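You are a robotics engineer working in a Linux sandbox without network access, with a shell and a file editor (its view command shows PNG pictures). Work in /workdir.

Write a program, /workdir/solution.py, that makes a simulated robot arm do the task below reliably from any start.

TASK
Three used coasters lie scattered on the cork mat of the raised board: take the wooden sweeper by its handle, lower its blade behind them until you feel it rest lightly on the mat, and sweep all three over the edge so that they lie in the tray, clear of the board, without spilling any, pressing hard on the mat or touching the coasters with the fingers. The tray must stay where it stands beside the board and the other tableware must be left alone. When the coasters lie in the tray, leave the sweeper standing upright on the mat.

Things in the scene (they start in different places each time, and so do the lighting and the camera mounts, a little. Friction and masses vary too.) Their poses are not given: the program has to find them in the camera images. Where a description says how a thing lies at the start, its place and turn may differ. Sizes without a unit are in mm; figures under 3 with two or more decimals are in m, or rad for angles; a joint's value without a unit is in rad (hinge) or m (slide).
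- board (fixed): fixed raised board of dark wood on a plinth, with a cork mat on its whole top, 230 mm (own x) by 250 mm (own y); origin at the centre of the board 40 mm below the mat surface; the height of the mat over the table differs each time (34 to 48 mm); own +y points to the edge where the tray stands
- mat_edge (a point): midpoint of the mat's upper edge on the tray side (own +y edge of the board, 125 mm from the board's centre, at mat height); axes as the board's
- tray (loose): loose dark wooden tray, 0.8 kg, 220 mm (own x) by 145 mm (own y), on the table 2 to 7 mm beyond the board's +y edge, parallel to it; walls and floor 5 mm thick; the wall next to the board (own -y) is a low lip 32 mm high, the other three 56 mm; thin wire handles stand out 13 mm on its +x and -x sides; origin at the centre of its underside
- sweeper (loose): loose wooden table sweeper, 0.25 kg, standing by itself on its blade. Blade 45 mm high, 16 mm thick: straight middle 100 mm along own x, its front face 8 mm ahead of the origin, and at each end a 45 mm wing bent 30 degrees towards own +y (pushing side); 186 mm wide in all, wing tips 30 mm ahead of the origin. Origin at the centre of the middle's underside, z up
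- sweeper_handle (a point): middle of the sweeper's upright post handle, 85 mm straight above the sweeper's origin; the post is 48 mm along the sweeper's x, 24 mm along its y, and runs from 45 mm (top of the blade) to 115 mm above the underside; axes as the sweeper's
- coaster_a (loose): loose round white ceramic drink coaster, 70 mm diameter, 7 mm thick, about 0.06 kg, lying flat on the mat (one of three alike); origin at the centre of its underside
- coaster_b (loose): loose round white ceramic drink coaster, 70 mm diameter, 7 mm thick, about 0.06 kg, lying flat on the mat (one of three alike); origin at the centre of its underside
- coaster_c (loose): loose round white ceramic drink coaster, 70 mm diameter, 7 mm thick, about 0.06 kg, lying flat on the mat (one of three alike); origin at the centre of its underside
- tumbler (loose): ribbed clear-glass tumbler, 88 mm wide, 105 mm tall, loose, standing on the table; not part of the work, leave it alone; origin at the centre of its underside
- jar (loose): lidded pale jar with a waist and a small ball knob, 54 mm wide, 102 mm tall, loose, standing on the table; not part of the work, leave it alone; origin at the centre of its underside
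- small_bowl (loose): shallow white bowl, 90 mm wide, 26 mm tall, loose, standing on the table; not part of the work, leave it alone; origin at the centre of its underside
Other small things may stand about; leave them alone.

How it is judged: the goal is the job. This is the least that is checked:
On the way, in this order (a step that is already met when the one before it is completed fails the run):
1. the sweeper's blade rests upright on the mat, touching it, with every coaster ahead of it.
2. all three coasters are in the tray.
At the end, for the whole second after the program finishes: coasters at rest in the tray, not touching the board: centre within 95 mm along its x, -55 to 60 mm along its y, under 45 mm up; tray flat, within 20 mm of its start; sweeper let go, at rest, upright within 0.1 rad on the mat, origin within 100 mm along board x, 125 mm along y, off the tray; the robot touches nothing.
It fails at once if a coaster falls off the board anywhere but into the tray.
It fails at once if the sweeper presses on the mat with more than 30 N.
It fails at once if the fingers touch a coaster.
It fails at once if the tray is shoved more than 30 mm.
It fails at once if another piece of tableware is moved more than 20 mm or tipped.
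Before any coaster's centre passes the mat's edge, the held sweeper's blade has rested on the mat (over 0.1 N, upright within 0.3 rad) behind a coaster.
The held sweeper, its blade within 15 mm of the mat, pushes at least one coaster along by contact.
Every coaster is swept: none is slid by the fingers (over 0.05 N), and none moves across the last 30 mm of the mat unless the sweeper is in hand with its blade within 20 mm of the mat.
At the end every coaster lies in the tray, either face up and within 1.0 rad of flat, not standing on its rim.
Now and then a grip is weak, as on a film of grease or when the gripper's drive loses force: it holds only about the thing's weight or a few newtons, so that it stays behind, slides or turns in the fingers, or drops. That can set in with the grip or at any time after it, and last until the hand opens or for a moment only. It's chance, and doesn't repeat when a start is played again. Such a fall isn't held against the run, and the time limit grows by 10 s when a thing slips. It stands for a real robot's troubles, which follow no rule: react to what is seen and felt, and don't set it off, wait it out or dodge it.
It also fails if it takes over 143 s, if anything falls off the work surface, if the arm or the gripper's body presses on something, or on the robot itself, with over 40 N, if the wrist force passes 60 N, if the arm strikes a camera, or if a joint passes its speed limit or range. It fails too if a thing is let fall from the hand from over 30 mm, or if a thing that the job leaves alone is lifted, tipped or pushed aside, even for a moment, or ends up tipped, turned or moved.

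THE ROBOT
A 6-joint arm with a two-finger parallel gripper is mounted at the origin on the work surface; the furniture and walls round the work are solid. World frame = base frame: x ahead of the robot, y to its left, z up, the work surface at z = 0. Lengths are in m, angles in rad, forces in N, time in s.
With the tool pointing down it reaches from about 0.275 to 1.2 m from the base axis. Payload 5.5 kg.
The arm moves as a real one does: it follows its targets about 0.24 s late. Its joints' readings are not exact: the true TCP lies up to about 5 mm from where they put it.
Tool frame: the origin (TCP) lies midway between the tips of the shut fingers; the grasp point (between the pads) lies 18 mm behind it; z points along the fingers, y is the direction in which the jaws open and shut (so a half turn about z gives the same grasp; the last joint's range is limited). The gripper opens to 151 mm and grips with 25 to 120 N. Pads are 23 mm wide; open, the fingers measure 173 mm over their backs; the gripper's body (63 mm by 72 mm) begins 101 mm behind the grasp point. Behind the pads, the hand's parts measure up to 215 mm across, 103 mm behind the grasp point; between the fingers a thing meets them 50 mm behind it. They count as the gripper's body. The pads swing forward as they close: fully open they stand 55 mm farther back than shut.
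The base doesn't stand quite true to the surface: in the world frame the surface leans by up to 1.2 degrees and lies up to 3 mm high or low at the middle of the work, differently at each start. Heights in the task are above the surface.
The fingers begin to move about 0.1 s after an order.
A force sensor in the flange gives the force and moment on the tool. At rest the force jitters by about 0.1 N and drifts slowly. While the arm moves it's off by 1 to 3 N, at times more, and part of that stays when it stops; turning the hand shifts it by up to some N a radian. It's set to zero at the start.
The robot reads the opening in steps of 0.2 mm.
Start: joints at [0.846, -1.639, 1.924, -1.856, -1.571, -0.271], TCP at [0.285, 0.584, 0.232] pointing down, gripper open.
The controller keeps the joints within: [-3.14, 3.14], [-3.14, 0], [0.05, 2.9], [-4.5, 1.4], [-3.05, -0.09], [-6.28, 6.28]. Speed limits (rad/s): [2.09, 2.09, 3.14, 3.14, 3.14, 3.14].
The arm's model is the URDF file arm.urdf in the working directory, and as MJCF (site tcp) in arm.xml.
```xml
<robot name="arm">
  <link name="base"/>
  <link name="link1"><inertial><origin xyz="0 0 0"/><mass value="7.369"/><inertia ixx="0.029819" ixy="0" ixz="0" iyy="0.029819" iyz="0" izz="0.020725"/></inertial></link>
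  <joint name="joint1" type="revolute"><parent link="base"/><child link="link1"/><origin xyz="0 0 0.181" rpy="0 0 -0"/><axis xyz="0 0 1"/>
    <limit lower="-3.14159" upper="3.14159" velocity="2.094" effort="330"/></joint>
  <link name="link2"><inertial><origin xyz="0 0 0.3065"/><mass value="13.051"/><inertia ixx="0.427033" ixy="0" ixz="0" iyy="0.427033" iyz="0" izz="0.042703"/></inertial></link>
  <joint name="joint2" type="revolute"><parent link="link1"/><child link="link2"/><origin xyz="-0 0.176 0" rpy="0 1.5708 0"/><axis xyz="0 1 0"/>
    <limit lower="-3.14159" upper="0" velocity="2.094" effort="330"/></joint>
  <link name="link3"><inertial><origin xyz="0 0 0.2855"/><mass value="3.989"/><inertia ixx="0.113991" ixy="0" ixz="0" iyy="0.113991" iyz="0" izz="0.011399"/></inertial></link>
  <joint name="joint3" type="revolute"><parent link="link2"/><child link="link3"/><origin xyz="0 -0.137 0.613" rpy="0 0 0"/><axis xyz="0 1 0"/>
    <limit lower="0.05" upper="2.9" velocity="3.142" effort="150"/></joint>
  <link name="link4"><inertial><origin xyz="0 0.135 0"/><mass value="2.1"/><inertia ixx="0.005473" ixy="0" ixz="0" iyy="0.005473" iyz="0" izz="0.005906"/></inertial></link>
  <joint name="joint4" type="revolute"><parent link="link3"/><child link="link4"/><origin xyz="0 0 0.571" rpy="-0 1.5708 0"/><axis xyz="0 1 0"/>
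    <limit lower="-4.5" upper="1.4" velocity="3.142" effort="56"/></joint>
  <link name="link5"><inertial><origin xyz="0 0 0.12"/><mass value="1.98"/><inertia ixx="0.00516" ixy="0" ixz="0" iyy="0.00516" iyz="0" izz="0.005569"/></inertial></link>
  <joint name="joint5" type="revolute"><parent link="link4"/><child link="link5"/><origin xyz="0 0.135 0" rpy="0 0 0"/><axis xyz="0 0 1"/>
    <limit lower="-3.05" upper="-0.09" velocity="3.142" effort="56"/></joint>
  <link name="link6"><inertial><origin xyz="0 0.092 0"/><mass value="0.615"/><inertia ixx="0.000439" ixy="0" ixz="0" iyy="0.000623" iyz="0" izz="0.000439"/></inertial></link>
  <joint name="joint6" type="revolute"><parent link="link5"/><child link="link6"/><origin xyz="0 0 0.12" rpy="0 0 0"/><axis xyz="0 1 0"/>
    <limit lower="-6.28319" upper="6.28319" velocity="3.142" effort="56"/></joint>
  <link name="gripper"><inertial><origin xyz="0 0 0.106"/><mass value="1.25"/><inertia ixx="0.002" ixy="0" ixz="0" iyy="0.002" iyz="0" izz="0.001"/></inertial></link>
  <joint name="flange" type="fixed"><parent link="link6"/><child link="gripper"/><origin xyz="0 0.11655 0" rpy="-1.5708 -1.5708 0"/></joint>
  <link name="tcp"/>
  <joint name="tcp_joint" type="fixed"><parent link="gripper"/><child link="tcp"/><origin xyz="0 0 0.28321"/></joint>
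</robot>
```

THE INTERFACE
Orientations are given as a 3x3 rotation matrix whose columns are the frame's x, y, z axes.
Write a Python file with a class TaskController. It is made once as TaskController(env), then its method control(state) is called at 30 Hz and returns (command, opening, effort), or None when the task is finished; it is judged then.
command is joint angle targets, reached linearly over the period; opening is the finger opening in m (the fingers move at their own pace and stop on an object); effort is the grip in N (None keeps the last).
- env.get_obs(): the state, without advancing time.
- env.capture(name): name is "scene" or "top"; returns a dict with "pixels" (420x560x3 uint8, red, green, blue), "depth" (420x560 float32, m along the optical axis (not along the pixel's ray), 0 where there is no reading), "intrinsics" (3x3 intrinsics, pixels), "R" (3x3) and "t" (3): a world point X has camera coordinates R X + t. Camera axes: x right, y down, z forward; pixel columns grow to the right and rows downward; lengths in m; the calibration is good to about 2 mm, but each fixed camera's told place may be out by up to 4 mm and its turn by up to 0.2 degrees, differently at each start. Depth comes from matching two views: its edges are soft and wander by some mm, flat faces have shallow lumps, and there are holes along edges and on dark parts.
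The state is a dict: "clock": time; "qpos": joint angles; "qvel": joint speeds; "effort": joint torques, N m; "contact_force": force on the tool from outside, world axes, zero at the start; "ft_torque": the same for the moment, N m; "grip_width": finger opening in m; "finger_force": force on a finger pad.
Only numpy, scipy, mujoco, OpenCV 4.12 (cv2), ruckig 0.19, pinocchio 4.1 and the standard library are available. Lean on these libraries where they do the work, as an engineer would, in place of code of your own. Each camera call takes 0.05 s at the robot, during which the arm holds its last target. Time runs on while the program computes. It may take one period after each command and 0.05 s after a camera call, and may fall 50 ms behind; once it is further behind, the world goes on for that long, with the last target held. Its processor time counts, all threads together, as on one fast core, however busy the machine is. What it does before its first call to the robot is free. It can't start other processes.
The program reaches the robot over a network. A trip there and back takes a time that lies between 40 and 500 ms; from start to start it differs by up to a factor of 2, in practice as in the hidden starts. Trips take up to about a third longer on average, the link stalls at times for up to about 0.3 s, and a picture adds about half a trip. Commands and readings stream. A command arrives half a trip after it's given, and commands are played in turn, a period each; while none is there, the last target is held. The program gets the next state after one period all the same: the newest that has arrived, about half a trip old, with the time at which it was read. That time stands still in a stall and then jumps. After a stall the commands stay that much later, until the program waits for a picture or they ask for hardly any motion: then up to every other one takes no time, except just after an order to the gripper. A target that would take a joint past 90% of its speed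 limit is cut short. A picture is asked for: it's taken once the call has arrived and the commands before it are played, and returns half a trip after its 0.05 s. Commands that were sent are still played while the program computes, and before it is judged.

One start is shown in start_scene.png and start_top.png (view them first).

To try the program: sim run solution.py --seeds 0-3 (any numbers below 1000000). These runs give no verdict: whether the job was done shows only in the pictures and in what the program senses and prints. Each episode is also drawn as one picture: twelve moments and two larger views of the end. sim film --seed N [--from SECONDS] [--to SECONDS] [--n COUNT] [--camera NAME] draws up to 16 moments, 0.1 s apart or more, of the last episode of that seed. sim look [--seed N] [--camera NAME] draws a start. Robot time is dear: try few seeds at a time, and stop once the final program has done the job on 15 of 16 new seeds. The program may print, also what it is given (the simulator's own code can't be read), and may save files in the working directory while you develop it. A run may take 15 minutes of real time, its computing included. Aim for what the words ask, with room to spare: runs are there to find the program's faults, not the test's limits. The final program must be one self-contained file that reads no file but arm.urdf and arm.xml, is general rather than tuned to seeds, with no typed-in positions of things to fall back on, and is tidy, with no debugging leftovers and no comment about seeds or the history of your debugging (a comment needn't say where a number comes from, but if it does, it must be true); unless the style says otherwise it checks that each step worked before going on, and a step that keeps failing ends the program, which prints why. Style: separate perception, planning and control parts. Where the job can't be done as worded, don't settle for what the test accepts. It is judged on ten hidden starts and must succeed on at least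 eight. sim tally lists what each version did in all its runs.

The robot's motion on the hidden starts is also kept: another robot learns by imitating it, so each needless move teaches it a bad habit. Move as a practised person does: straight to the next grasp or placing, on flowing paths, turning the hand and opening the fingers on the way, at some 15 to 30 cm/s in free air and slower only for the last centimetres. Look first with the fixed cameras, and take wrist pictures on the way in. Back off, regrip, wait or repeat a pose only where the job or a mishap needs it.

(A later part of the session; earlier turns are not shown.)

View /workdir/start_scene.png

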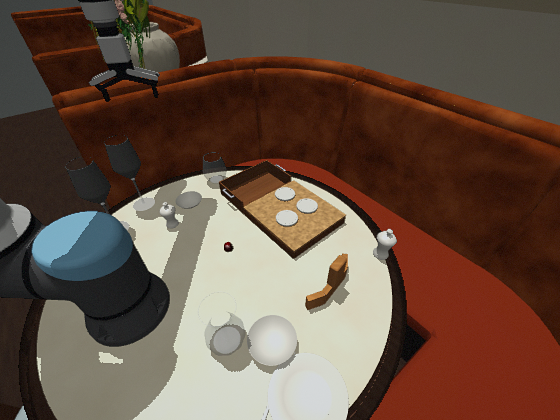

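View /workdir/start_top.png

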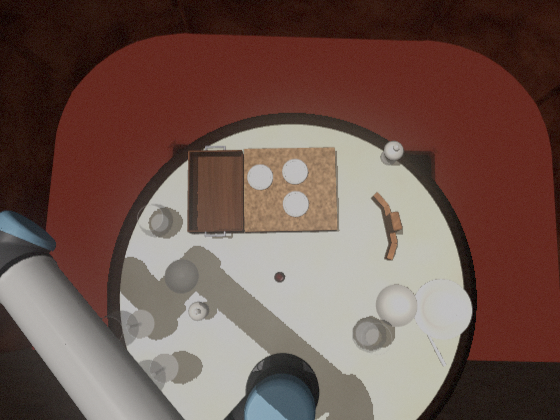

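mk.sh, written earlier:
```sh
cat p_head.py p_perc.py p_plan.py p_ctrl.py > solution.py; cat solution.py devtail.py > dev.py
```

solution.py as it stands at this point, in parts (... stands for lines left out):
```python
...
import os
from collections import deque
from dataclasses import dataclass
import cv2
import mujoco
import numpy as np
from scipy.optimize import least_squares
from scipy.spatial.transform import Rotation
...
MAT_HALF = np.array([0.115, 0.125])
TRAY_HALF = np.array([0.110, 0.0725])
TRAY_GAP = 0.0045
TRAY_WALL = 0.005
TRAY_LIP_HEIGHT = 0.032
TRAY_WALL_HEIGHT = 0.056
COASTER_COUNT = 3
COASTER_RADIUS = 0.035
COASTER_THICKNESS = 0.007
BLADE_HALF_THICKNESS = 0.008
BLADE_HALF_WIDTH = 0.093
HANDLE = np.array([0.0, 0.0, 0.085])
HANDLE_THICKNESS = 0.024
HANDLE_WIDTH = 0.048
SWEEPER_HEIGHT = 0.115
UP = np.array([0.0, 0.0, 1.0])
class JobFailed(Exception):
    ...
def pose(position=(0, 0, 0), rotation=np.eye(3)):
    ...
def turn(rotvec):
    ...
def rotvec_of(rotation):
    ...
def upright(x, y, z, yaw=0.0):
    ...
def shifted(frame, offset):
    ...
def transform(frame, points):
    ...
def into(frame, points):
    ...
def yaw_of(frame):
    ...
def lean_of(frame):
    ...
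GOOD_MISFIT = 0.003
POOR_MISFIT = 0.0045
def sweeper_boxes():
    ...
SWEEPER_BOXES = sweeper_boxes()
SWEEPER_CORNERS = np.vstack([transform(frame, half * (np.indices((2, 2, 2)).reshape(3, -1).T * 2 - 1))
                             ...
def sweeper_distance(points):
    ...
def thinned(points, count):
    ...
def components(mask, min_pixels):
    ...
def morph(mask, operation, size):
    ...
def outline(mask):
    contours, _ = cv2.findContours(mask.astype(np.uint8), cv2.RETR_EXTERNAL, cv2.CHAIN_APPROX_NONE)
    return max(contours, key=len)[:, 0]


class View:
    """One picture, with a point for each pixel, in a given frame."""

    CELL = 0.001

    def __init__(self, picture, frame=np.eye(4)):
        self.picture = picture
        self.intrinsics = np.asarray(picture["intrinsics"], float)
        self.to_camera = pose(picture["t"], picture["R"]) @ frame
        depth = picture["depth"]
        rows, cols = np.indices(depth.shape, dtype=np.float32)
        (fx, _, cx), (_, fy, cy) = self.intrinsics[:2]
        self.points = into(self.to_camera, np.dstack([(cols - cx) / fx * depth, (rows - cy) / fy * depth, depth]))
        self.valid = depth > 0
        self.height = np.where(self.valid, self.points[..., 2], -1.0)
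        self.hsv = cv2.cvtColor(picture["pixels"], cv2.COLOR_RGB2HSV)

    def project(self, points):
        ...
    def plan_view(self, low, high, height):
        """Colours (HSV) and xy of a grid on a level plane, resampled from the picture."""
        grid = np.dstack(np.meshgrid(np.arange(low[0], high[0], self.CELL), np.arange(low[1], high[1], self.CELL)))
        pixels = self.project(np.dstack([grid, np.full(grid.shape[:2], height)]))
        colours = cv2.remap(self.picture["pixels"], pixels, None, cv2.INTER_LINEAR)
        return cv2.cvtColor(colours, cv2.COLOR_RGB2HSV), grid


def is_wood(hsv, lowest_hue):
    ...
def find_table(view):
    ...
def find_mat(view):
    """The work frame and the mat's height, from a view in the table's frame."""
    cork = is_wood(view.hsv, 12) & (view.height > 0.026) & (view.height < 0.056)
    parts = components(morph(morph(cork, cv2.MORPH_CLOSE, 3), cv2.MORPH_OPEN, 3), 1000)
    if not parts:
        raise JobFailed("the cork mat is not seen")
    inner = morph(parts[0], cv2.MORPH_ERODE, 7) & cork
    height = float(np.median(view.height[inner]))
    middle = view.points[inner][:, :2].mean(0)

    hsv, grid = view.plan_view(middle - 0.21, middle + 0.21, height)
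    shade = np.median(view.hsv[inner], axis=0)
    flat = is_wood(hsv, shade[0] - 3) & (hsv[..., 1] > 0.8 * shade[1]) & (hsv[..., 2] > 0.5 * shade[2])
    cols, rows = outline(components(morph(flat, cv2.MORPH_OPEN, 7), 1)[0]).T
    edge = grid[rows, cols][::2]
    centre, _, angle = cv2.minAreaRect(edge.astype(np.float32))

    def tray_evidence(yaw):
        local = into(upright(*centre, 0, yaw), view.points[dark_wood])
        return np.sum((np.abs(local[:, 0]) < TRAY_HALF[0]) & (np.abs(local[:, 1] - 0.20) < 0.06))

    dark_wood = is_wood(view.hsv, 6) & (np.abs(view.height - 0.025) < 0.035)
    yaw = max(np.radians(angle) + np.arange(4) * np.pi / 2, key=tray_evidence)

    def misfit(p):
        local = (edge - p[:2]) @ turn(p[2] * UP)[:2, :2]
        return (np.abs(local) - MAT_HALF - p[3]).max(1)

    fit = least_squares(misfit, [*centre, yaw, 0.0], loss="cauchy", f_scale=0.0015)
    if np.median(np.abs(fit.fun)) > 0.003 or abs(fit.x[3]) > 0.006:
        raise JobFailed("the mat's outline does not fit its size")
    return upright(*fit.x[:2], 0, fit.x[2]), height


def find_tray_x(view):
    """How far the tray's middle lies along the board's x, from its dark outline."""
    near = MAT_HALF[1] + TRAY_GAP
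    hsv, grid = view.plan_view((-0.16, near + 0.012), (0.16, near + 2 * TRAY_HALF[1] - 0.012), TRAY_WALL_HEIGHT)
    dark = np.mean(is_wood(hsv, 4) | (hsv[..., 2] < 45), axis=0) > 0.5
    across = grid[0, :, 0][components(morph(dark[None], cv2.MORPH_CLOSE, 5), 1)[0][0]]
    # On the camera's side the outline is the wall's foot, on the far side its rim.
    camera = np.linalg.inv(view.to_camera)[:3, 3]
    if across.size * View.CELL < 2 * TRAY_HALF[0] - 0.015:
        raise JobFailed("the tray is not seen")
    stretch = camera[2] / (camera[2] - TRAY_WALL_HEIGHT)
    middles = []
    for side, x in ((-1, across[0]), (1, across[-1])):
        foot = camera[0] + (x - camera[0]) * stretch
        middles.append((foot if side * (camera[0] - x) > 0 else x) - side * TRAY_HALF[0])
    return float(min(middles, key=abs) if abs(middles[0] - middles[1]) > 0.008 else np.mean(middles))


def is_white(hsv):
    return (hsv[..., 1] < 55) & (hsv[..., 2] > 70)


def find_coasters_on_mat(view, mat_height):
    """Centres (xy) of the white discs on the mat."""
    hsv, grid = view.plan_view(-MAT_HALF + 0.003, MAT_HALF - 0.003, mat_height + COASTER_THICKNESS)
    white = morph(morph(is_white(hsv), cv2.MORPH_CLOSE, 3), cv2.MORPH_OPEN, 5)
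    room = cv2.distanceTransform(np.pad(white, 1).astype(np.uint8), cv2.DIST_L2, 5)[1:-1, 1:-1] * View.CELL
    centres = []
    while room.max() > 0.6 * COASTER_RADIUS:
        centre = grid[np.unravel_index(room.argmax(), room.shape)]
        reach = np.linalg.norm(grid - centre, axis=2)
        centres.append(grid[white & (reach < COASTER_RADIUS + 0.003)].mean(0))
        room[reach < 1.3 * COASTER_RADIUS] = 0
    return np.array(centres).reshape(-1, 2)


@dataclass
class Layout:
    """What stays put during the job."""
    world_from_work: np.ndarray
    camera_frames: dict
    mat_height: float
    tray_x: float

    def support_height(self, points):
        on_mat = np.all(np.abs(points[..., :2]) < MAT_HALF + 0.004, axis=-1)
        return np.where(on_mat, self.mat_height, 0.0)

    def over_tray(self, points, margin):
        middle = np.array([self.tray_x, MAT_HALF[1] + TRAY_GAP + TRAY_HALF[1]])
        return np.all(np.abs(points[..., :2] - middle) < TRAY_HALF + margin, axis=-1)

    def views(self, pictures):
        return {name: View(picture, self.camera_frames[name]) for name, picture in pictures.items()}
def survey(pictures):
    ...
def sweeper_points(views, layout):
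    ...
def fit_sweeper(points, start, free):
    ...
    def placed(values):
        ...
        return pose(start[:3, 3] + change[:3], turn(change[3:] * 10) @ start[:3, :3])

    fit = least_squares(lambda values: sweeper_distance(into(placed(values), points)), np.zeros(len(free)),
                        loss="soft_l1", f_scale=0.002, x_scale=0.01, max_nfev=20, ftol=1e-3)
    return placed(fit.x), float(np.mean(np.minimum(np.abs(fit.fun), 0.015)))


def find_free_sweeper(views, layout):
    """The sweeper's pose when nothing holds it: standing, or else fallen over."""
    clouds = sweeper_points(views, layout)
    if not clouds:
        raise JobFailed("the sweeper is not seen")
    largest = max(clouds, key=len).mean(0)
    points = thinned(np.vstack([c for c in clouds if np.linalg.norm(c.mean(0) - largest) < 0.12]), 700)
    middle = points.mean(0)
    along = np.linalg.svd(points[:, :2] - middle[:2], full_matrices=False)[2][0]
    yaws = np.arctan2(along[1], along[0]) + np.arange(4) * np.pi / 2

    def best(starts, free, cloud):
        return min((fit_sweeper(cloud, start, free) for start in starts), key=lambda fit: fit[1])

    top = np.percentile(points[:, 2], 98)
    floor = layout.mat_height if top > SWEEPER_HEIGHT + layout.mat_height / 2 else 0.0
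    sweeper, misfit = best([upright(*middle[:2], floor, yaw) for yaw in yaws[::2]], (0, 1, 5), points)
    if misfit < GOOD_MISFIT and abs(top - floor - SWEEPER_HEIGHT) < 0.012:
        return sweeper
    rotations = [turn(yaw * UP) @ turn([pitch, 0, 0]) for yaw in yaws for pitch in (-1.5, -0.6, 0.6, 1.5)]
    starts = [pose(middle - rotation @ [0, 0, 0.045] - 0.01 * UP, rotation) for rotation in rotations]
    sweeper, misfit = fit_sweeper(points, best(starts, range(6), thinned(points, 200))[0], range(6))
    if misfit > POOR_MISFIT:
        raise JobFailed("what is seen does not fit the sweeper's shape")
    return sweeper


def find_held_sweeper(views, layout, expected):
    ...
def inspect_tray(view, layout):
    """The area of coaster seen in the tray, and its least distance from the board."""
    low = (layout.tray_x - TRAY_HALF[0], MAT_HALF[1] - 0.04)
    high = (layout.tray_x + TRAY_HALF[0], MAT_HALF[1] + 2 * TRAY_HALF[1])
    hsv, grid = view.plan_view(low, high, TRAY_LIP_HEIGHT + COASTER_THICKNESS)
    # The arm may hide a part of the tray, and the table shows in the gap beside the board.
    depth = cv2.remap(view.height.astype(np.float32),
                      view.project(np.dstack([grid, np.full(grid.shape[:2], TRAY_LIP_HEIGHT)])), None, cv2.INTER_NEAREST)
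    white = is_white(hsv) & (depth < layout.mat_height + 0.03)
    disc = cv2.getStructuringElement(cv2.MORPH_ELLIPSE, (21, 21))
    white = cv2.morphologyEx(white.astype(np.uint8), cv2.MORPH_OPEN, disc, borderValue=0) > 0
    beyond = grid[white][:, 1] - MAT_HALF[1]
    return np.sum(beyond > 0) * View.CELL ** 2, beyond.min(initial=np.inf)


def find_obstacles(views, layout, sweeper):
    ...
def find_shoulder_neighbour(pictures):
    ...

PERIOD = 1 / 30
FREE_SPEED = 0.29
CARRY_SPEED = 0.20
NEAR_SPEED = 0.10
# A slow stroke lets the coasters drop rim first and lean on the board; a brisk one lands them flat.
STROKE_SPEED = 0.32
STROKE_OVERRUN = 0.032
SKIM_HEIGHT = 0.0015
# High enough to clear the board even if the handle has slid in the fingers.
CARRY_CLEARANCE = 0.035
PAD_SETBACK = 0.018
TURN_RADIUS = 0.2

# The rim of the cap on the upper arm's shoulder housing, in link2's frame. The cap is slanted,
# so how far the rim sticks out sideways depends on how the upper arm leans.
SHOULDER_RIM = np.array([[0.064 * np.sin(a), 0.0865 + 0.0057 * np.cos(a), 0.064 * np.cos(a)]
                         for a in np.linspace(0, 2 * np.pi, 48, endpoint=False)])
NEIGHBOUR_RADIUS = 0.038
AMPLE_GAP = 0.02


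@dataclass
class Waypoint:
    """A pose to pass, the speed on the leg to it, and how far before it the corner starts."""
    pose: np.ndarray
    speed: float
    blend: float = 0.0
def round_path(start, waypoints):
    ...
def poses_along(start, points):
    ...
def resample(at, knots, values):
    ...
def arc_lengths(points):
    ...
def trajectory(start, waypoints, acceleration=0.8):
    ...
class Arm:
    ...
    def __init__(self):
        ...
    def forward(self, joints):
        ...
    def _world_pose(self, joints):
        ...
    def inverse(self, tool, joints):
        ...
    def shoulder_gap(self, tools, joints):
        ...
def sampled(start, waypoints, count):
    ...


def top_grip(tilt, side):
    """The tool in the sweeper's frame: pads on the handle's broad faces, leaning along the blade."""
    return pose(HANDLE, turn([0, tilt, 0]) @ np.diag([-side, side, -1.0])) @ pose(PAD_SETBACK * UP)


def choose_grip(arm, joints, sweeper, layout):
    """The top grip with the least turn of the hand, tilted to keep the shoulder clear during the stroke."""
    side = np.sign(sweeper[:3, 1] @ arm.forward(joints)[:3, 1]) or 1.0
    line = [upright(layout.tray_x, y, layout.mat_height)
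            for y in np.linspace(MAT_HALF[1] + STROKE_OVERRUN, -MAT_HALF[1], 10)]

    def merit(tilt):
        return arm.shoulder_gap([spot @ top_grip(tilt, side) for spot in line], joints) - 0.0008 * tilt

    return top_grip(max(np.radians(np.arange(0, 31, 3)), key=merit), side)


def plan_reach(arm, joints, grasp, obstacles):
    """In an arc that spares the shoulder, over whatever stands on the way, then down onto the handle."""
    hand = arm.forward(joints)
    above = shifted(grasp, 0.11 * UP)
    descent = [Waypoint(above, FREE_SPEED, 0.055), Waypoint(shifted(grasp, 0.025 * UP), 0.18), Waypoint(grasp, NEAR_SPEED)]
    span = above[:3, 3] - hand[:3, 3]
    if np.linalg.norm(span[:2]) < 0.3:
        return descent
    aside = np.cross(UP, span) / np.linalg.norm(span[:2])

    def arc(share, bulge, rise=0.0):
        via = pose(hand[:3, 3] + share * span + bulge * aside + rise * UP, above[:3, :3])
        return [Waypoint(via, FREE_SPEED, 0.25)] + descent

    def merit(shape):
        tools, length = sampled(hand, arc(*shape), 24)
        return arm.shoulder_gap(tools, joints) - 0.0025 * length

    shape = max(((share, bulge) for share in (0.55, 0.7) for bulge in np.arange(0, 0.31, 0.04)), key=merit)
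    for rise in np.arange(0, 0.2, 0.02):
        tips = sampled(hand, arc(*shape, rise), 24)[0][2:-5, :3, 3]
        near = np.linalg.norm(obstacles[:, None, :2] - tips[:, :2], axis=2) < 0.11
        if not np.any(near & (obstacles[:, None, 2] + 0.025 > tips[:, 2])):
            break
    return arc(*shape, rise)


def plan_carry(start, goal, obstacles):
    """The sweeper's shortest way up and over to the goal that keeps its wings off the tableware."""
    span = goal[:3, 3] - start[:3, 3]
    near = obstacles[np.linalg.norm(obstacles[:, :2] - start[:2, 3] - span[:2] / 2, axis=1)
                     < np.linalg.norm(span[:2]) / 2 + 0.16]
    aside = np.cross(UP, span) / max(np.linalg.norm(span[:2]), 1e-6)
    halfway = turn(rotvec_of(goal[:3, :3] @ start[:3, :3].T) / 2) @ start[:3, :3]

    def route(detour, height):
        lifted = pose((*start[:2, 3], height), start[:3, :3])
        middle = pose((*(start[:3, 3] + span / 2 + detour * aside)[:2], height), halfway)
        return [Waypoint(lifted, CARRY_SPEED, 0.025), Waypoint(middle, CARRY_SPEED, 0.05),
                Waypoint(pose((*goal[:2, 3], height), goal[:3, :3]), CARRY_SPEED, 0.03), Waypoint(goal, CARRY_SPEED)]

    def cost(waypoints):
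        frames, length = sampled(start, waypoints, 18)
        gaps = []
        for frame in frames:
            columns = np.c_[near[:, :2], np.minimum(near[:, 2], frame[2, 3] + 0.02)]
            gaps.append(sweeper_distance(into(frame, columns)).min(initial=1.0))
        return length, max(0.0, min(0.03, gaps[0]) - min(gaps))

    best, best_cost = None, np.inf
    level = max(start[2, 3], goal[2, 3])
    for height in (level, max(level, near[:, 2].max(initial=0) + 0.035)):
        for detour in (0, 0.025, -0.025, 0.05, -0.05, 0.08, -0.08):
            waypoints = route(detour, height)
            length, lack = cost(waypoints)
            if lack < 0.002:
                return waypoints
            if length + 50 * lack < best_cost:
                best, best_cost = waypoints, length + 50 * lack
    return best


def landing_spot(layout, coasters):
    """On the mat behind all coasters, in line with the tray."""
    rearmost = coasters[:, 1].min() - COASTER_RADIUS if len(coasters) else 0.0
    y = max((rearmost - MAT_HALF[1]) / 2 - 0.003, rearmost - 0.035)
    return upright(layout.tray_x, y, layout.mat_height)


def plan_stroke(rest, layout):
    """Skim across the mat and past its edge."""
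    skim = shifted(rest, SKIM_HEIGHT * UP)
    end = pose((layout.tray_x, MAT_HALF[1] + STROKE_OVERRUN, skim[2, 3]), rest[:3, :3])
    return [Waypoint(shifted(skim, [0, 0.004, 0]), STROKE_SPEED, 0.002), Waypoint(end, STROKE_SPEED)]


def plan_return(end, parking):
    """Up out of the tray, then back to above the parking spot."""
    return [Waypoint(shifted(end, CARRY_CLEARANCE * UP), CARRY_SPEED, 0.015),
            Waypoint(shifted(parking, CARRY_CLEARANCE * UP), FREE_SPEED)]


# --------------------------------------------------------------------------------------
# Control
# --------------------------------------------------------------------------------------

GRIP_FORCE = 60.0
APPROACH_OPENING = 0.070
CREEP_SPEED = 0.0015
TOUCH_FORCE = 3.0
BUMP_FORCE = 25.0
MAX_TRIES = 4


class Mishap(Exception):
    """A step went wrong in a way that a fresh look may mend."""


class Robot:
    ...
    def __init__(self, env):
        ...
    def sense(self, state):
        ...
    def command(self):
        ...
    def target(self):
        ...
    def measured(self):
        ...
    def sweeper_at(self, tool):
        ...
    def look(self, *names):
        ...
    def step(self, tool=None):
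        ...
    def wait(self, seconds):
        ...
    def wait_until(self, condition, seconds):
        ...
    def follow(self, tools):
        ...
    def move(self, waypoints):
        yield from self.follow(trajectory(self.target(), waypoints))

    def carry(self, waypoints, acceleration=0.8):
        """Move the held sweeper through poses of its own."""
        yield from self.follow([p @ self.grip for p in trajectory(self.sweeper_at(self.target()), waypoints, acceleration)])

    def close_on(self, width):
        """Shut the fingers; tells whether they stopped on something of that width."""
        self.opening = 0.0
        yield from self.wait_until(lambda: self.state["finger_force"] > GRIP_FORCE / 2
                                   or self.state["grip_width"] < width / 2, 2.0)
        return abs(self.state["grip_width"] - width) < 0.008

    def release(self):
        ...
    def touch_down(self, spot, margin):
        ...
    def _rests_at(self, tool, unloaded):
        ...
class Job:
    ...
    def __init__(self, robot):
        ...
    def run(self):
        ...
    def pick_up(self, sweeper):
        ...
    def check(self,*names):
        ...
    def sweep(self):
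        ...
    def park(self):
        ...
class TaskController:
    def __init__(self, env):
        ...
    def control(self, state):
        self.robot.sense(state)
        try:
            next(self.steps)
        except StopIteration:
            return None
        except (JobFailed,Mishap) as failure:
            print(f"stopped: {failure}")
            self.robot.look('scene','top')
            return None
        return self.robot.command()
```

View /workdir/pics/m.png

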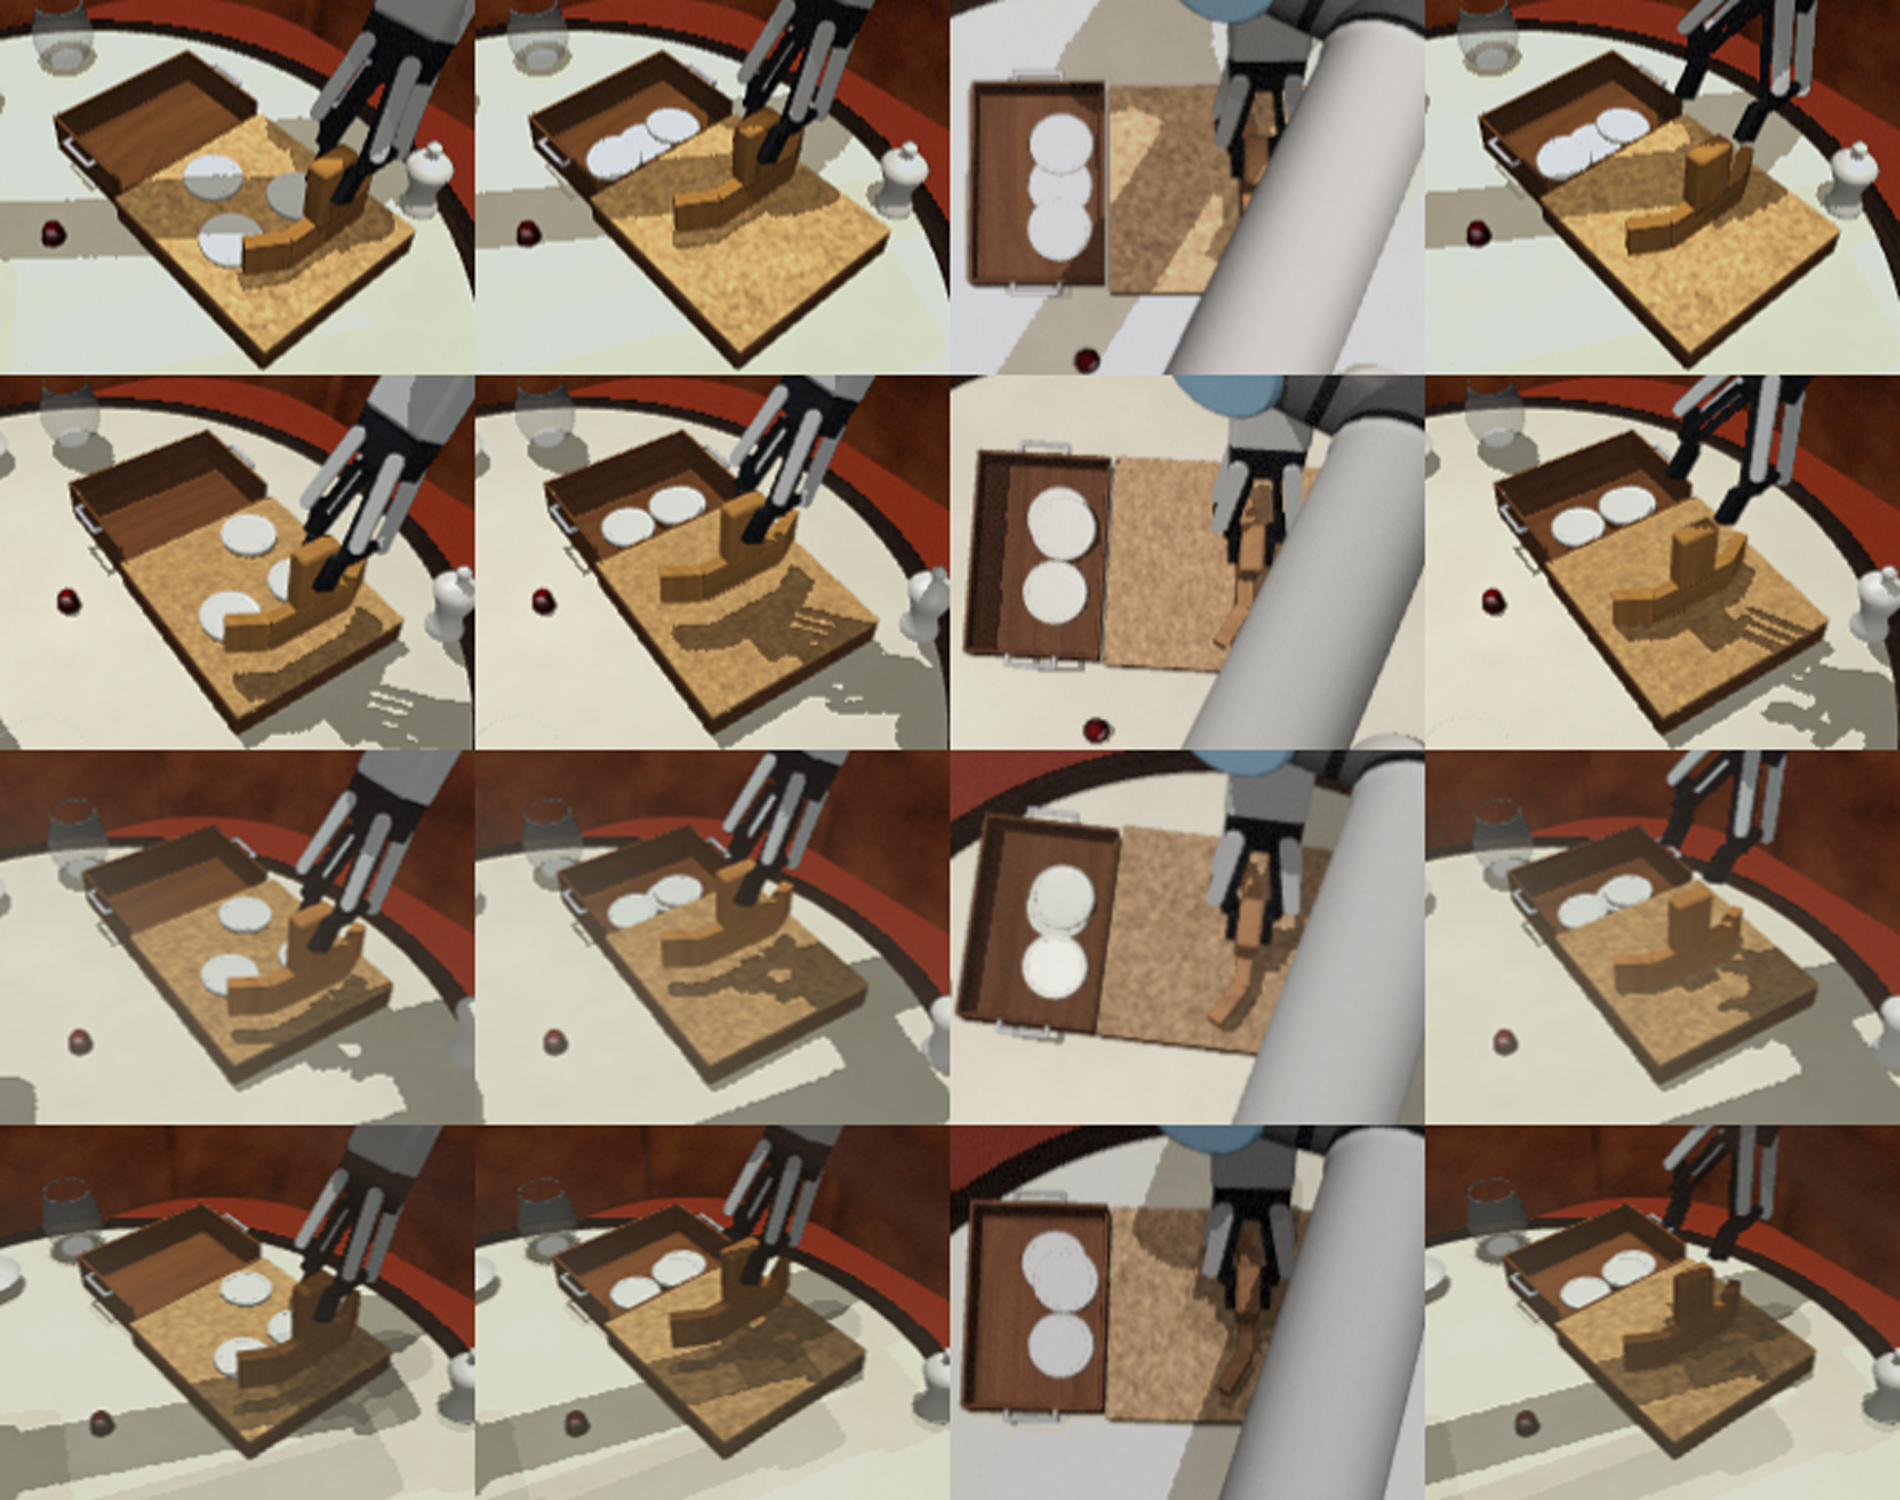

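```bash
cd /workdir; python3 - <<'E'
s=open('p_perc.py').read()
s=s.replace("def find_free_sweeper(views, layout):\n    \"\"\"The sweeper's pose when nothing holds it: standing, or else fallen over.\"\"\"","def find_sweeper(views, layout):\n    \"\"\"The sweeper's pose with no prior guess: standing, or else in any attitude.\"\"\"")
s=s.replace("for pitch in (-1.5, -0.6, 0.6, 1.5)]","for pitch in (-1.5, -0.7, 0, 0.7, 1.5)]")
s=s.replace('''    def over_tray(''','''    def stands(self, sweeper):
        """Whether the sweeper is upright on the table or the mat."""
        return lean_of(sweeper) < 0.1 and abs(sweeper[2, 3] - self.support_height(sweeper[:3, 3])) < 0.005

    def over_tray(''')
open('p_perc.py','w').write(s)

s=open('p_plan.py').read()
s=s.replace('''# High enough to clear the board even if the handle has slid in the fingers.
CARRY_CLEARANCE = 0.035''','''CARRY_CLEARANCE = 0.025''')
a=s.index('def choose_grip')
s=s[:a]+'''def side_grip(sweeper, hand):
    """The tool in a fallen sweeper's frame: pads on the handle's narrow faces, slanted so that
    the hand is above the handle both while it lies and once it stands."""
    skyward = np.sign(sweeper[2, 1]) or 1.0
    approach = -np.array([0, skyward * np.sin(SIDE_SLANT), np.cos(SIDE_SLANT)])
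    jaws = np.array([np.sign(sweeper[:3, 0] @ hand[:3, 1]) or 1.0, 0, 0])
    centre = HANDLE + [0, skyward * HANDLE_THICKNESS / 2, 0.005]
    return pose(centre + PAD_SETBACK * approach, np.column_stack([np.cross(jaws, approach), jaws, approach]))


'''+s[a:]
s=s.replace("TURN_RADIUS = 0.2\n","SIDE_SLANT = np.radians(55)\nTURN_RADIUS = 0.2\n")
s=s.replace('''    above = shifted(grasp, 0.11 * UP)
    descent = [Waypoint(above, FREE_SPEED, 0.055), Waypoint(shifted(grasp, 0.025 * UP), 0.18), Waypoint(grasp, NEAR_SPEED)]
    span = above[:3, 3] - hand[:3, 3]
    if np.linalg.norm(span[:2]) < 0.3:
        return descent
''','''    offset = into(grasp, hand[:3, 3])
    if abs(offset[1]) < 0.01 and np.linalg.norm(offset) < 0.08 and abs(hand[:3, 1] @ grasp[:3, 1]) > 0.98:
        return [Waypoint(grasp, NEAR_SPEED)]
    above = shifted(grasp, 0.11 * UP)
    descent = [Waypoint(above, FREE_SPEED, 0.055), Waypoint(shifted(grasp, 0.025 * UP), 0.18),
               Waypoint(grasp, NEAR_SPEED)]
    span = above[:3, 3] - hand[:3, 3]
    if np.linalg.norm(span[:2]) < 0.45:
        return [Waypoint(shifted(hand, max(span[2], 0.03) * UP), FREE_SPEED, 0.04)] + descent
''')
s=s.replace("def plan_carry(start, goal, obstacles):","def plan_carry(start, goal, layout, obstacles):")
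s=s.replace('''    level = max(start[2, 3], goal[2, 3])
''','''    corners = transform(start, SWEEPER_CORNERS)
    walls = TRAY_WALL_HEIGHT + CARRY_CLEARANCE if layout.over_tray(corners, 0).any() else 0.0
    level = max(start[2, 3], max(goal[2, 3], walls) + start[2, 3] - corners[:, 2].min())
''')
a=s.index('def landing_spot');b=s.index('def plan_stroke')
s=s[:a]+'''def plan_righting(start, goal):
    """Three moves that lift a fallen sweeper, bring it over the goal, and turn it upright there."""
    height = goal[2, 3] + 0.08
    lifted = pose((*start[:2, 3], height), start[:3, :3])
    aligned = pose((*goal[:2, 3], height), turn((yaw_of(goal) - yaw_of(start)) * UP) @ start[:3, :3])
    return ([Waypoint(lifted, CARRY_SPEED, 0.03), Waypoint(aligned, CARRY_SPEED)],
            [Waypoint(pose(aligned[:3, 3], goal[:3, :3]), 0.15, 0.04), Waypoint(goal, NEAR_SPEED)])


def landing_spot(layout, coasters):
    """On the mat behind all coasters, as nearly in line with the tray as their spread allows."""
    rearmost = coasters[:, 1].min() - COASTER_RADIUS
    if rearmost < -MAT_HALF[1] + 2 * BLADE_HALF_THICKNESS + 0.006:
        raise JobFailed("there is no room for the blade behind the coasters")
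    low, high = coasters[:, 0].max() - 0.065, coasters[:, 0].min() + 0.065
    x = np.clip(layout.tray_x, low, high) if low < high else (low + high) / 2
    return upright(x, max((rearmost - MAT_HALF[1]) / 2 - 0.003, rearmost - 0.035), layout.mat_height)


def parking_spot(layout):
    return upright(layout.tray_x, -0.02, layout.mat_height)


'''+s[b:]
s=s.replace("Three moves that lift a fallen sweeper, bring it over the goal, and turn it upright there.","Two moves: lift a fallen sweeper and bring it over the goal, then turn it upright there.")
s=s.replace('''    return [Waypoint(shifted(end, CARRY_CLEARANCE * UP), CARRY_SPEED, 0.015),
            Waypoint(shifted(parking, CARRY_CLEARANCE * UP), FREE_SPEED)]''','''    return [Waypoint(shifted(end, CARRY_CLEARANCE * UP), CARRY_SPEED, 0.012),
            Waypoint(shifted(parking, CARRY_CLEARANCE * UP), CARRY_SPEED)]''')
open('p_plan.py','w').write(s)

s=open('p_ctrl.py').read()
s=s.replace("CREEP_SPEED = 0.0015\nTOUCH_FORCE = 3.0","CREEP_SPEED = 0.0012\nTOUCH_FORCE = 2.0\nREST_FORCE = 4.0")
s=s.replace("MAX_TRIES = 4","MAX_MISHAPS = 4\nMAX_STROKES = 3")
a=s.index('    def close_on');b=s.index('class TaskController')
s=s[:a]+'''    def grips_firmly(self):
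        return self.state["finger_force"] > GRIP_FORCE / 2

    def close_on(self, width):
        """Shut the fingers; tells whether they bear on something of that width."""
        self.opening = 0.0
        yield from self.wait_until(lambda: self.grips_firmly() or self.state["grip_width"] < width / 2, 1.8)
        return self.grips_firmly() and abs(self.state["grip_width"] - width) < 0.008

    def release(self):
        width = self.state["grip_width"]
        self.grip, self.opening = None, max(width, HANDLE_THICKNESS) + FINGER_ROOM
        if not (yield from self.wait_until(lambda: self.state["grip_width"] > width + 0.004, 3.0)):
            raise JobFailed("the fingers do not open")

    def touch_down(self, spot, margin):
        """Lower the held sweeper to a margin above the spot, then creep until it is felt to rest lightly."""
        unloaded = np.median([force[2] for force in list(self.recent_force)[-3:]])
        yield from self.carry([Waypoint(shifted(spot, margin * UP), NEAR_SPEED)])
        tool = self.target()
        lowest = tool[2, 3] - 0.009

        def load():
            return self.state["contact_force"][2] - unloaded

        while tool[2, 3] > lowest:
            # The force reads less true while the arm is still braking.
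            creeping = self.measured()[2, 3] < tool[2, 3] + 0.003
            if load() > (TOUCH_FORCE if creeping else 3 * TOUCH_FORCE):
                # Ease back to the height of first touch. The commands still under way press
                # a little further, so a real contact shows as a force that goes on rising.
                tool = shifted(tool, (self.measured()[2, 3] - tool[2, 3]) * UP)
                yield from self.step(tool)
                if (yield from self.wait_until(lambda: load() > REST_FORCE, 0.8)):
                    return self.sweeper_at(tool)
                unloaded += max(load(), 0)
            clock = self.state["clock"]
            yield from self.step(tool)
            if self.state["clock"] > clock:
                tool = shifted(tool, -CREEP_SPEED * PERIOD * UP)
        raise Mishap("the blade was not felt to touch down")


class Job:
    """The steps of the task, each checked before the next."""

    def __init__(self, robot):
        self.robot = robot
        self.layout = None
        self.obstacles = None
        self.landing = None
        self.sweeper = None  # its pose while it is not in the hand
        self.margin = None  # how far above the mat, by the pictures, the blade starts to creep
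        self.strokes = 0
        self.swept = False

    def run(self):
        self.look_around()
        for mishaps in range(MAX_MISHAPS + 1):
            try:
                if mishaps:
                    yield from self.recover()
                if not self.done_sweeping():
                    yield from self.pick_up()
                    while not self.done_sweeping():
                        yield from self.sweep()
                elif not self.is_parked():
                    yield from self.pick_up()
                    yield from self.bring_over(parking_spot(self.layout))
                yield from self.leave()
                break
            except Mishap as mishap:
                print(f"{self.robot.state['clock']:.1f} s: {mishap}")
        else:
            raise JobFailed("too many mishaps")
        if not self.swept:
            raise JobFailed(f"the coasters are not all clear of the board after {self.strokes} strokes")

    def done_sweeping(self):
        return self.swept or self.strokes >= MAX_STROKES

    def is_parked(self):
        return self.layout.stands(self.sweeper) and np.all(np.abs(self.sweeper[:2, 3]) < [0.06, 0.105])

    def look_around(self):
        pictures = self.robot.look("top", "scene")
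        self.layout = survey(pictures)
        self.robot.arm.world_from_work = self.layout.world_from_work
        self.robot.arm.neighbour = find_shoulder_neighbour(pictures)
        views = self.layout.views(pictures)
        coasters = find_coasters_on_mat(views.values(), self.layout.mat_height)
        if len(coasters) != COASTER_COUNT:
            raise JobFailed(f"{len(coasters)} coasters are seen on the mat")
        self.landing = landing_spot(self.layout, coasters)
        self.sweeper = find_sweeper(views, self.layout)
        self.obstacles = find_obstacles(views, self.layout, self.sweeper)

    def check_coasters(self, views):
        coasters = find_coasters_on_mat(views.values(), self.layout.mat_height)
        area, gap = inspect_tray(views["top"], self.layout)
        self.swept = not len(coasters) and area > np.pi * COASTER_RADIUS ** 2 and gap > 0.002
        print('DBG tray', len(coasters), round(area * 1e4), round(gap * 1e3))
        if len(coasters):
            # A coaster may be hidden, so the blade never lands further ahead than before.
            spot = landing_spot(self.layout, coasters)
            self.landing = upright(spot[0, 3], min(spot[1, 3], self.landing[1, 3]), spot[2, 3])

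    def check_grip(self, views):
        """Take the sweeper's place in the hand from the pictures; tells whether it has shifted."""
        robot = self.robot
        tool = robot.measured()
        expected = robot.sweeper_at(tool)
        seen = find_held_sweeper(views, self.layout, expected)
        if seen is None:
            raise Mishap("the sweeper is not where the hand should hold it")
        slide, swing = seen[:3, 3] - expected[:3, 3], rotvec_of(seen[:3, :3] @ expected[:3, :3].T)
        print('DBG held', (slide * 1e3).round(1), np.degrees(swing).round(1))
        slide[:2] *= np.abs(slide[:2]) > 0.005
        swing *= np.abs(swing) > [0.045, 0.03, 0.045]
        robot.grip = np.linalg.solve(pose(expected[:3, 3] + slide, turn(swing) @ expected[:3, :3]), tool)
        return np.linalg.norm(slide) > 0.008 or np.linalg.norm(swing) > 0.06

    def grasp(self, grip, width):
        robot = self.robot
        robot.opening = width + FINGER_ROOM
        yield from robot.move(plan_reach(robot.arm, robot.joints, self.sweeper @ grip, self.obstacles))
        yield from robot.wait(0.2)
        if not (yield from robot.close_on(width)):
            raise Mishap("the fingers have no firm hold of the handle")
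        robot.grip, self.margin = grip, FIRST_MARGIN

    def pick_up(self):
        robot = self.robot
        if lean_of(self.sweeper) > 0.6:
            yield from self.grasp(side_grip(self.sweeper, robot.target()), HANDLE_WIDTH)
            yield from self.bring_over(self.landing)
            yield from self.put_down(self.landing)
            yield from self.withdraw()
        yield from self.grasp(choose_grip(robot.arm, robot.joints, self.sweeper, self.layout), HANDLE_THICKNESS)
        print('DBG tilt',np.degrees(np.arccos(-robot.grip[2,2])).round(),'base tilt',np.degrees(self.layout.world_from_work[:2,2]).round(2),'mat',round(self.layout.mat_height,4))

    def bring_over(self, spot):
        """Hold the sweeper upright above a spot on the mat; tells whether it shifted on the way."""
        robot = self.robot
        start, goal = robot.sweeper_at(robot.target()), shifted(spot, CARRY_CLEARANCE * UP)
        if lean_of(start) > 0.6:
            for waypoints in plan_righting(start, goal):
                yield from robot.carry(waypoints)
        else:
            yield from robot.carry(plan_carry(start, goal, self.layout, self.obstacles))
        yield from robot.wait(0.27)
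        return self.check_grip(self.layout.views(robot.look("scene")))

    def lower_onto(self, spot):
        robot = self.robot
        level = pose((*spot[:2, 3], robot.sweeper_at(robot.target())[2, 3]), spot[:3, :3])
        if not np.allclose(level, robot.sweeper_at(robot.target()), atol=0.008):
            yield from robot.carry([Waypoint(shifted(spot, CARRY_CLEARANCE * UP), NEAR_SPEED)])
            yield from robot.wait(0.8)
        rest = yield from robot.touch_down(spot, self.margin)
        print('DBG touch', round((rest[2, 3] - spot[2, 3]) * 1e3, 1), 'margin', round(self.margin * 1e3, 1))
        self.margin = rest[2, 3] - spot[2, 3] + REPEAT_MARGIN
        return rest

    def put_down(self, spot):
        self.sweeper = yield from self.lower_onto(spot)
        yield from self.robot.release()

    def sweep(self):
        robot = self.robot
        slipped = yield from self.bring_over(self.landing)
        rest = yield from self.lower_onto(self.landing)
        if slipped or not robot.grips_firmly():
            raise Mishap("the grip on the sweeper is weak")
        self.strokes += 1
        yield from robot.carry(plan_stroke(rest, self.layout), STROKE_ACCELERATION)
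        yield from robot.wait(0.13)  # lets the lagging arm finish the stroke before it rises
        yield from robot.carry(plan_return(robot.sweeper_at(robot.target()), parking_spot(self.layout)))
        yield from robot.wait(0.1)
        views = self.layout.views(robot.look("top", "scene"))
        self.check_coasters(views)
        self.check_grip({"scene": views["scene"]})

    def withdraw(self):
        """Take the open hand off the handle and see that the sweeper stays standing."""
        robot = self.robot
        yield from robot.move([Waypoint(shifted(robot.target(), 0.08 * UP), CARRY_SPEED)])
        self.sweeper = find_sweeper(self.layout.views(robot.look("scene")), self.layout)
        print('DBG left', self.sweeper[:3, 3].round(3), round(lean_of(self.sweeper), 2))
        if not self.is_parked():
            raise Mishap("the sweeper does not stand on the mat")

    def leave(self):
        if self.robot.grip is not None:
            yield from self.put_down(parking_spot(self.layout))
        yield from self.withdraw()

    def recover(self):
        """Find out how things lie, and get the sweeper out of the hand without dropping it."""
        robot = self.robot
        yield from robot.wait(0.3)
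        views = self.layout.views(robot.look("top", "scene"))
        self.check_coasters(views)
        self.sweeper = find_sweeper(views, self.layout)
        print('DBG recover', self.sweeper[:3, 3].round(3), np.degrees(rotvec_of(self.sweeper[:3, :3])).round(), robot.grip is not None)
        corners = transform(self.sweeper, SWEEPER_CORNERS)
        aloft = np.min(corners[:, 2] - self.layout.support_height(corners)) > 0.006
        if robot.grip is not None and (aloft or not self.layout.stands(self.sweeper)):
            robot.grip, self.margin = np.linalg.solve(self.sweeper, robot.measured()), FIRST_MARGIN
            yield from self.bring_over(self.landing)
            yield from self.put_down(self.landing)
        elif robot.opening < HANDLE_THICKNESS:
            yield from robot.release()


'''+s[b:]
s=s.replace("APPROACH_OPENING = 0.070","FINGER_ROOM = 0.046\nFIRST_MARGIN = 0.0012\nREPEAT_MARGIN = 0.0015")
s=s.replace('''        except (JobFailed,Mishap) as failure:
            print(f"stopped: {failure}")
            self.robot.look('scene','top')
''','''        except JobFailed as failure:
            print(f"stopped: {failure}")
''')
open('p_ctrl.py','w').write(s)
s=open('p_plan.py').read()
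s=s.replace("STROKE_OVERRUN =","STROKE_ACCELERATION = 1.3\nSTROKE_OVERRUN =",1)
open('p_plan.py','w').write(s)
s=open('p_perc.py').read()
a=s.index('def find_coasters_on_mat');b=s.index('@dataclass')
s=s[:a]+'''def find_coasters_on_mat(views, mat_height):
    """Centres (xy) of the white discs that any of the views shows on the mat."""
    top = mat_height + COASTER_THICKNESS
    white = False
    for view in views:
        hsv, heights, grid = view.plan_view(-MAT_HALF + 0.003, MAT_HALF - 0.003, top)
        white = white | (is_white(hsv) & (heights < top + 0.015) & ((heights > mat_height - 0.008) | (heights < -0.5)))
    white = morph(morph(white, cv2.MORPH_CLOSE, 3), cv2.MORPH_OPEN, 5)
    room = cv2.distanceTransform(np.pad(white, 1).astype(np.uint8), cv2.DIST_L2, 5)[1:-1, 1:-1] * View.CELL
    centres = []
    while room.max() > 0.35 * COASTER_RADIUS:
        centre = grid[np.unravel_index(room.argmax(), room.shape)]
        reach = np.linalg.norm(grid - centre, axis=2)
        centres.append(grid[white & (reach < COASTER_RADIUS + 0.003)].mean(0))
        room[reach < 1.4 * COASTER_RADIUS] = 0
    return np.array(centres).reshape(-1, 2)


'''+s[b:]
s=s.replace("((heights > mat_height - 0.008) | (heights < -0.5))","((heights > mat_height - 0.008) | (heights == View.UNKNOWN))")
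s=s.replace("    CELL = 0.001\n","    CELL = 0.001\n    UNKNOWN = -1.0\n").replace("self.points[..., 2], -1.0)","self.points[..., 2], self.UNKNOWN).astype(np.float32)")
s=s.replace('''"""Colours (HSV) and xy of a grid''','''"""Colours (HSV), seen heights and xy of a grid''')
s=s.replace("        return cv2.cvtColor(colours, cv2.COLOR_RGB2HSV), grid","        heights = cv2.remap(self.height, pixels, None, cv2.INTER_NEAREST)\n        return cv2.cvtColor(colours, cv2.COLOR_RGB2HSV), heights, grid")
s=s.replace("hsv, grid = view.plan_view(low, high, TRAY_LIP","hsv, heights, grid = view.plan_view(low, high, TRAY_LIP").replace("hsv, grid = view.plan_view","hsv, _, grid = view.plan_view")
a=s.index("    # The arm may hide a part");b=s.index("    disc = ")
s=s[:a]+'''    white = is_white(hsv) & (heights < layout.mat_height + 0.03)
    # The table shows white in the narrow gap between board and tray.
'''+s[b:]
open('p_perc.py','w').write(s)
E
sh mk.sh; cat > t7.py <<'E'
import pickle,glob,sys
exec(open('solution.py').read())
for f in sorted(glob.glob('data/r_*'))[1:]:
    log,pics=pickle.load(open(f,'rb'));P={n:c for n,s,c in pics[:2]};L=survey(P);A=Arm();A.world_from_work=L.world_from_work
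    V=L.views(P);S=find_sweeper(V,L);print(f,find_coasters_on_mat(V.values(),L.mat_height).round(3).tolist())
    k=next(i for i,(s,c) in enumerate(log) if c[1]==0);G=np.linalg.solve(S,A.forward(log[k][1][0]))
    for n,s,c in pics[2:4]:
        V=L.views({n:c});exp=A.forward(s['qpos'])@np.linalg.inv(G)
        k=next(i for i,(s2,c2) in enumerate(log) if s2['clock']>s['clock']+1 and s2['contact_force'][2]>s['contact_force'][2]+2.5)
        t=(A.forward(log[k][0]['qpos'])@np.linalg.inv(G))[2,3]-L.mat_height
        pts=np.vstack(sweeper_points(V,L));pts=pts[sweeper_distance(into(exp,pts))<.08]
        o=[]
        for fr in(range(6),(0,1,2,4)):
            X,e=fit_sweeper(pts,exp,fr);o+=[((X-exp)[:3,3]*1e3+[0,0,t*1e3]).round(1),np.degrees(rotvec_of(X[:3,:3]@exp[:3,:3].T)).round(1),round(e*1e3,1)]
        X=find_sweeper(V,L)
        print('  ',round(t*1e3,1),*o,len(find_coasters_on_mat(V.values(),L.mat_height)),((X-exp)[:3,3]*1e3).round(),round(lean_of(X),2))
E
python3 t7.py
```

```text
data/r_1799218471.152.pkl [[0.047, -0.009], [-0.008, 0.073], [-0.052, -0.009]]
   1.9 [-2.5 -1.  -2.3] [ 0.   0.6 -0.1] 2.2 [-2.4 -1.  -2.2] [-0.   0.5  0. ] 2.2 3 [-3. -1. -4.] 0.01
   2.4 [-1.4  4.5 -1.9] [ 0.1 -0.5 -0.1] 2.4 [-1.2  4.4 -1.9] [ 0.  -0.5  0. ] 2.4 0 [-2.  5. -4.] 0.01
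data/r_1799218474.470.pkl [[-0.049, -0.018], [0.046, -0.017], [0.043, 0.077]]
   1.7 [-1.8 -1.2 -0.2] [-1.6  0.5 -0.4] 2.2 [-1.5 -0.1 -0.3] [ 0.   0.4 -0. ] 2.3 2 [-2. -1. -2.] 0.03
   1.3 [-1.1  6.9 -1.3] [-0.1  0.2 -0.2] 2.7 [-0.9  7.  -1.3] [ 0.   0.1 -0. ] 2.7 0 [-1.  7. -3.] 0.01
data/r_1799218474.672.pkl [[0.053, -0.035], [-0.044, -0.011], [0.034, 0.074]]
   1.3 [-0.1 -1.2 -1.9] [ 0.3 -0.1 -0.3] 2.6 [ 0.2 -1.4 -1.9] [-0.  -0.2 -0. ] 2.6 2 [ 0. -1. -3.] 0.01
   2.0 [ 0.2  5.3 -1.8] [ 1.2  0.4 -0.7] 2.8 [ 0.8  4.6 -1.7] [ 0.   0.2 -0. ] 2.8 0 [-1.  5. -4.] 0.03
data/r_1799218475.107.pkl [[0.044, -0.023], [0.046, 0.079], [-0.04, -0.023]]
   0.4 [-1.6 -1.8 -0.9] [-0.4 -0.5  0.2] 2.4 [-1.8 -1.6 -1.1] [ 0.  -0.4 -0. ] 2.4 2 [-2. -2. -1.] 0.01
   0.7 [ 0.7  6.3 -2.2] [ 0.6 -1.2  1.5] 2.1 [-0.9  5.6 -2.3] [ 0.  -0.7 -0. ] 2.3 0 [ 1.  6. -3.] 0.02
```

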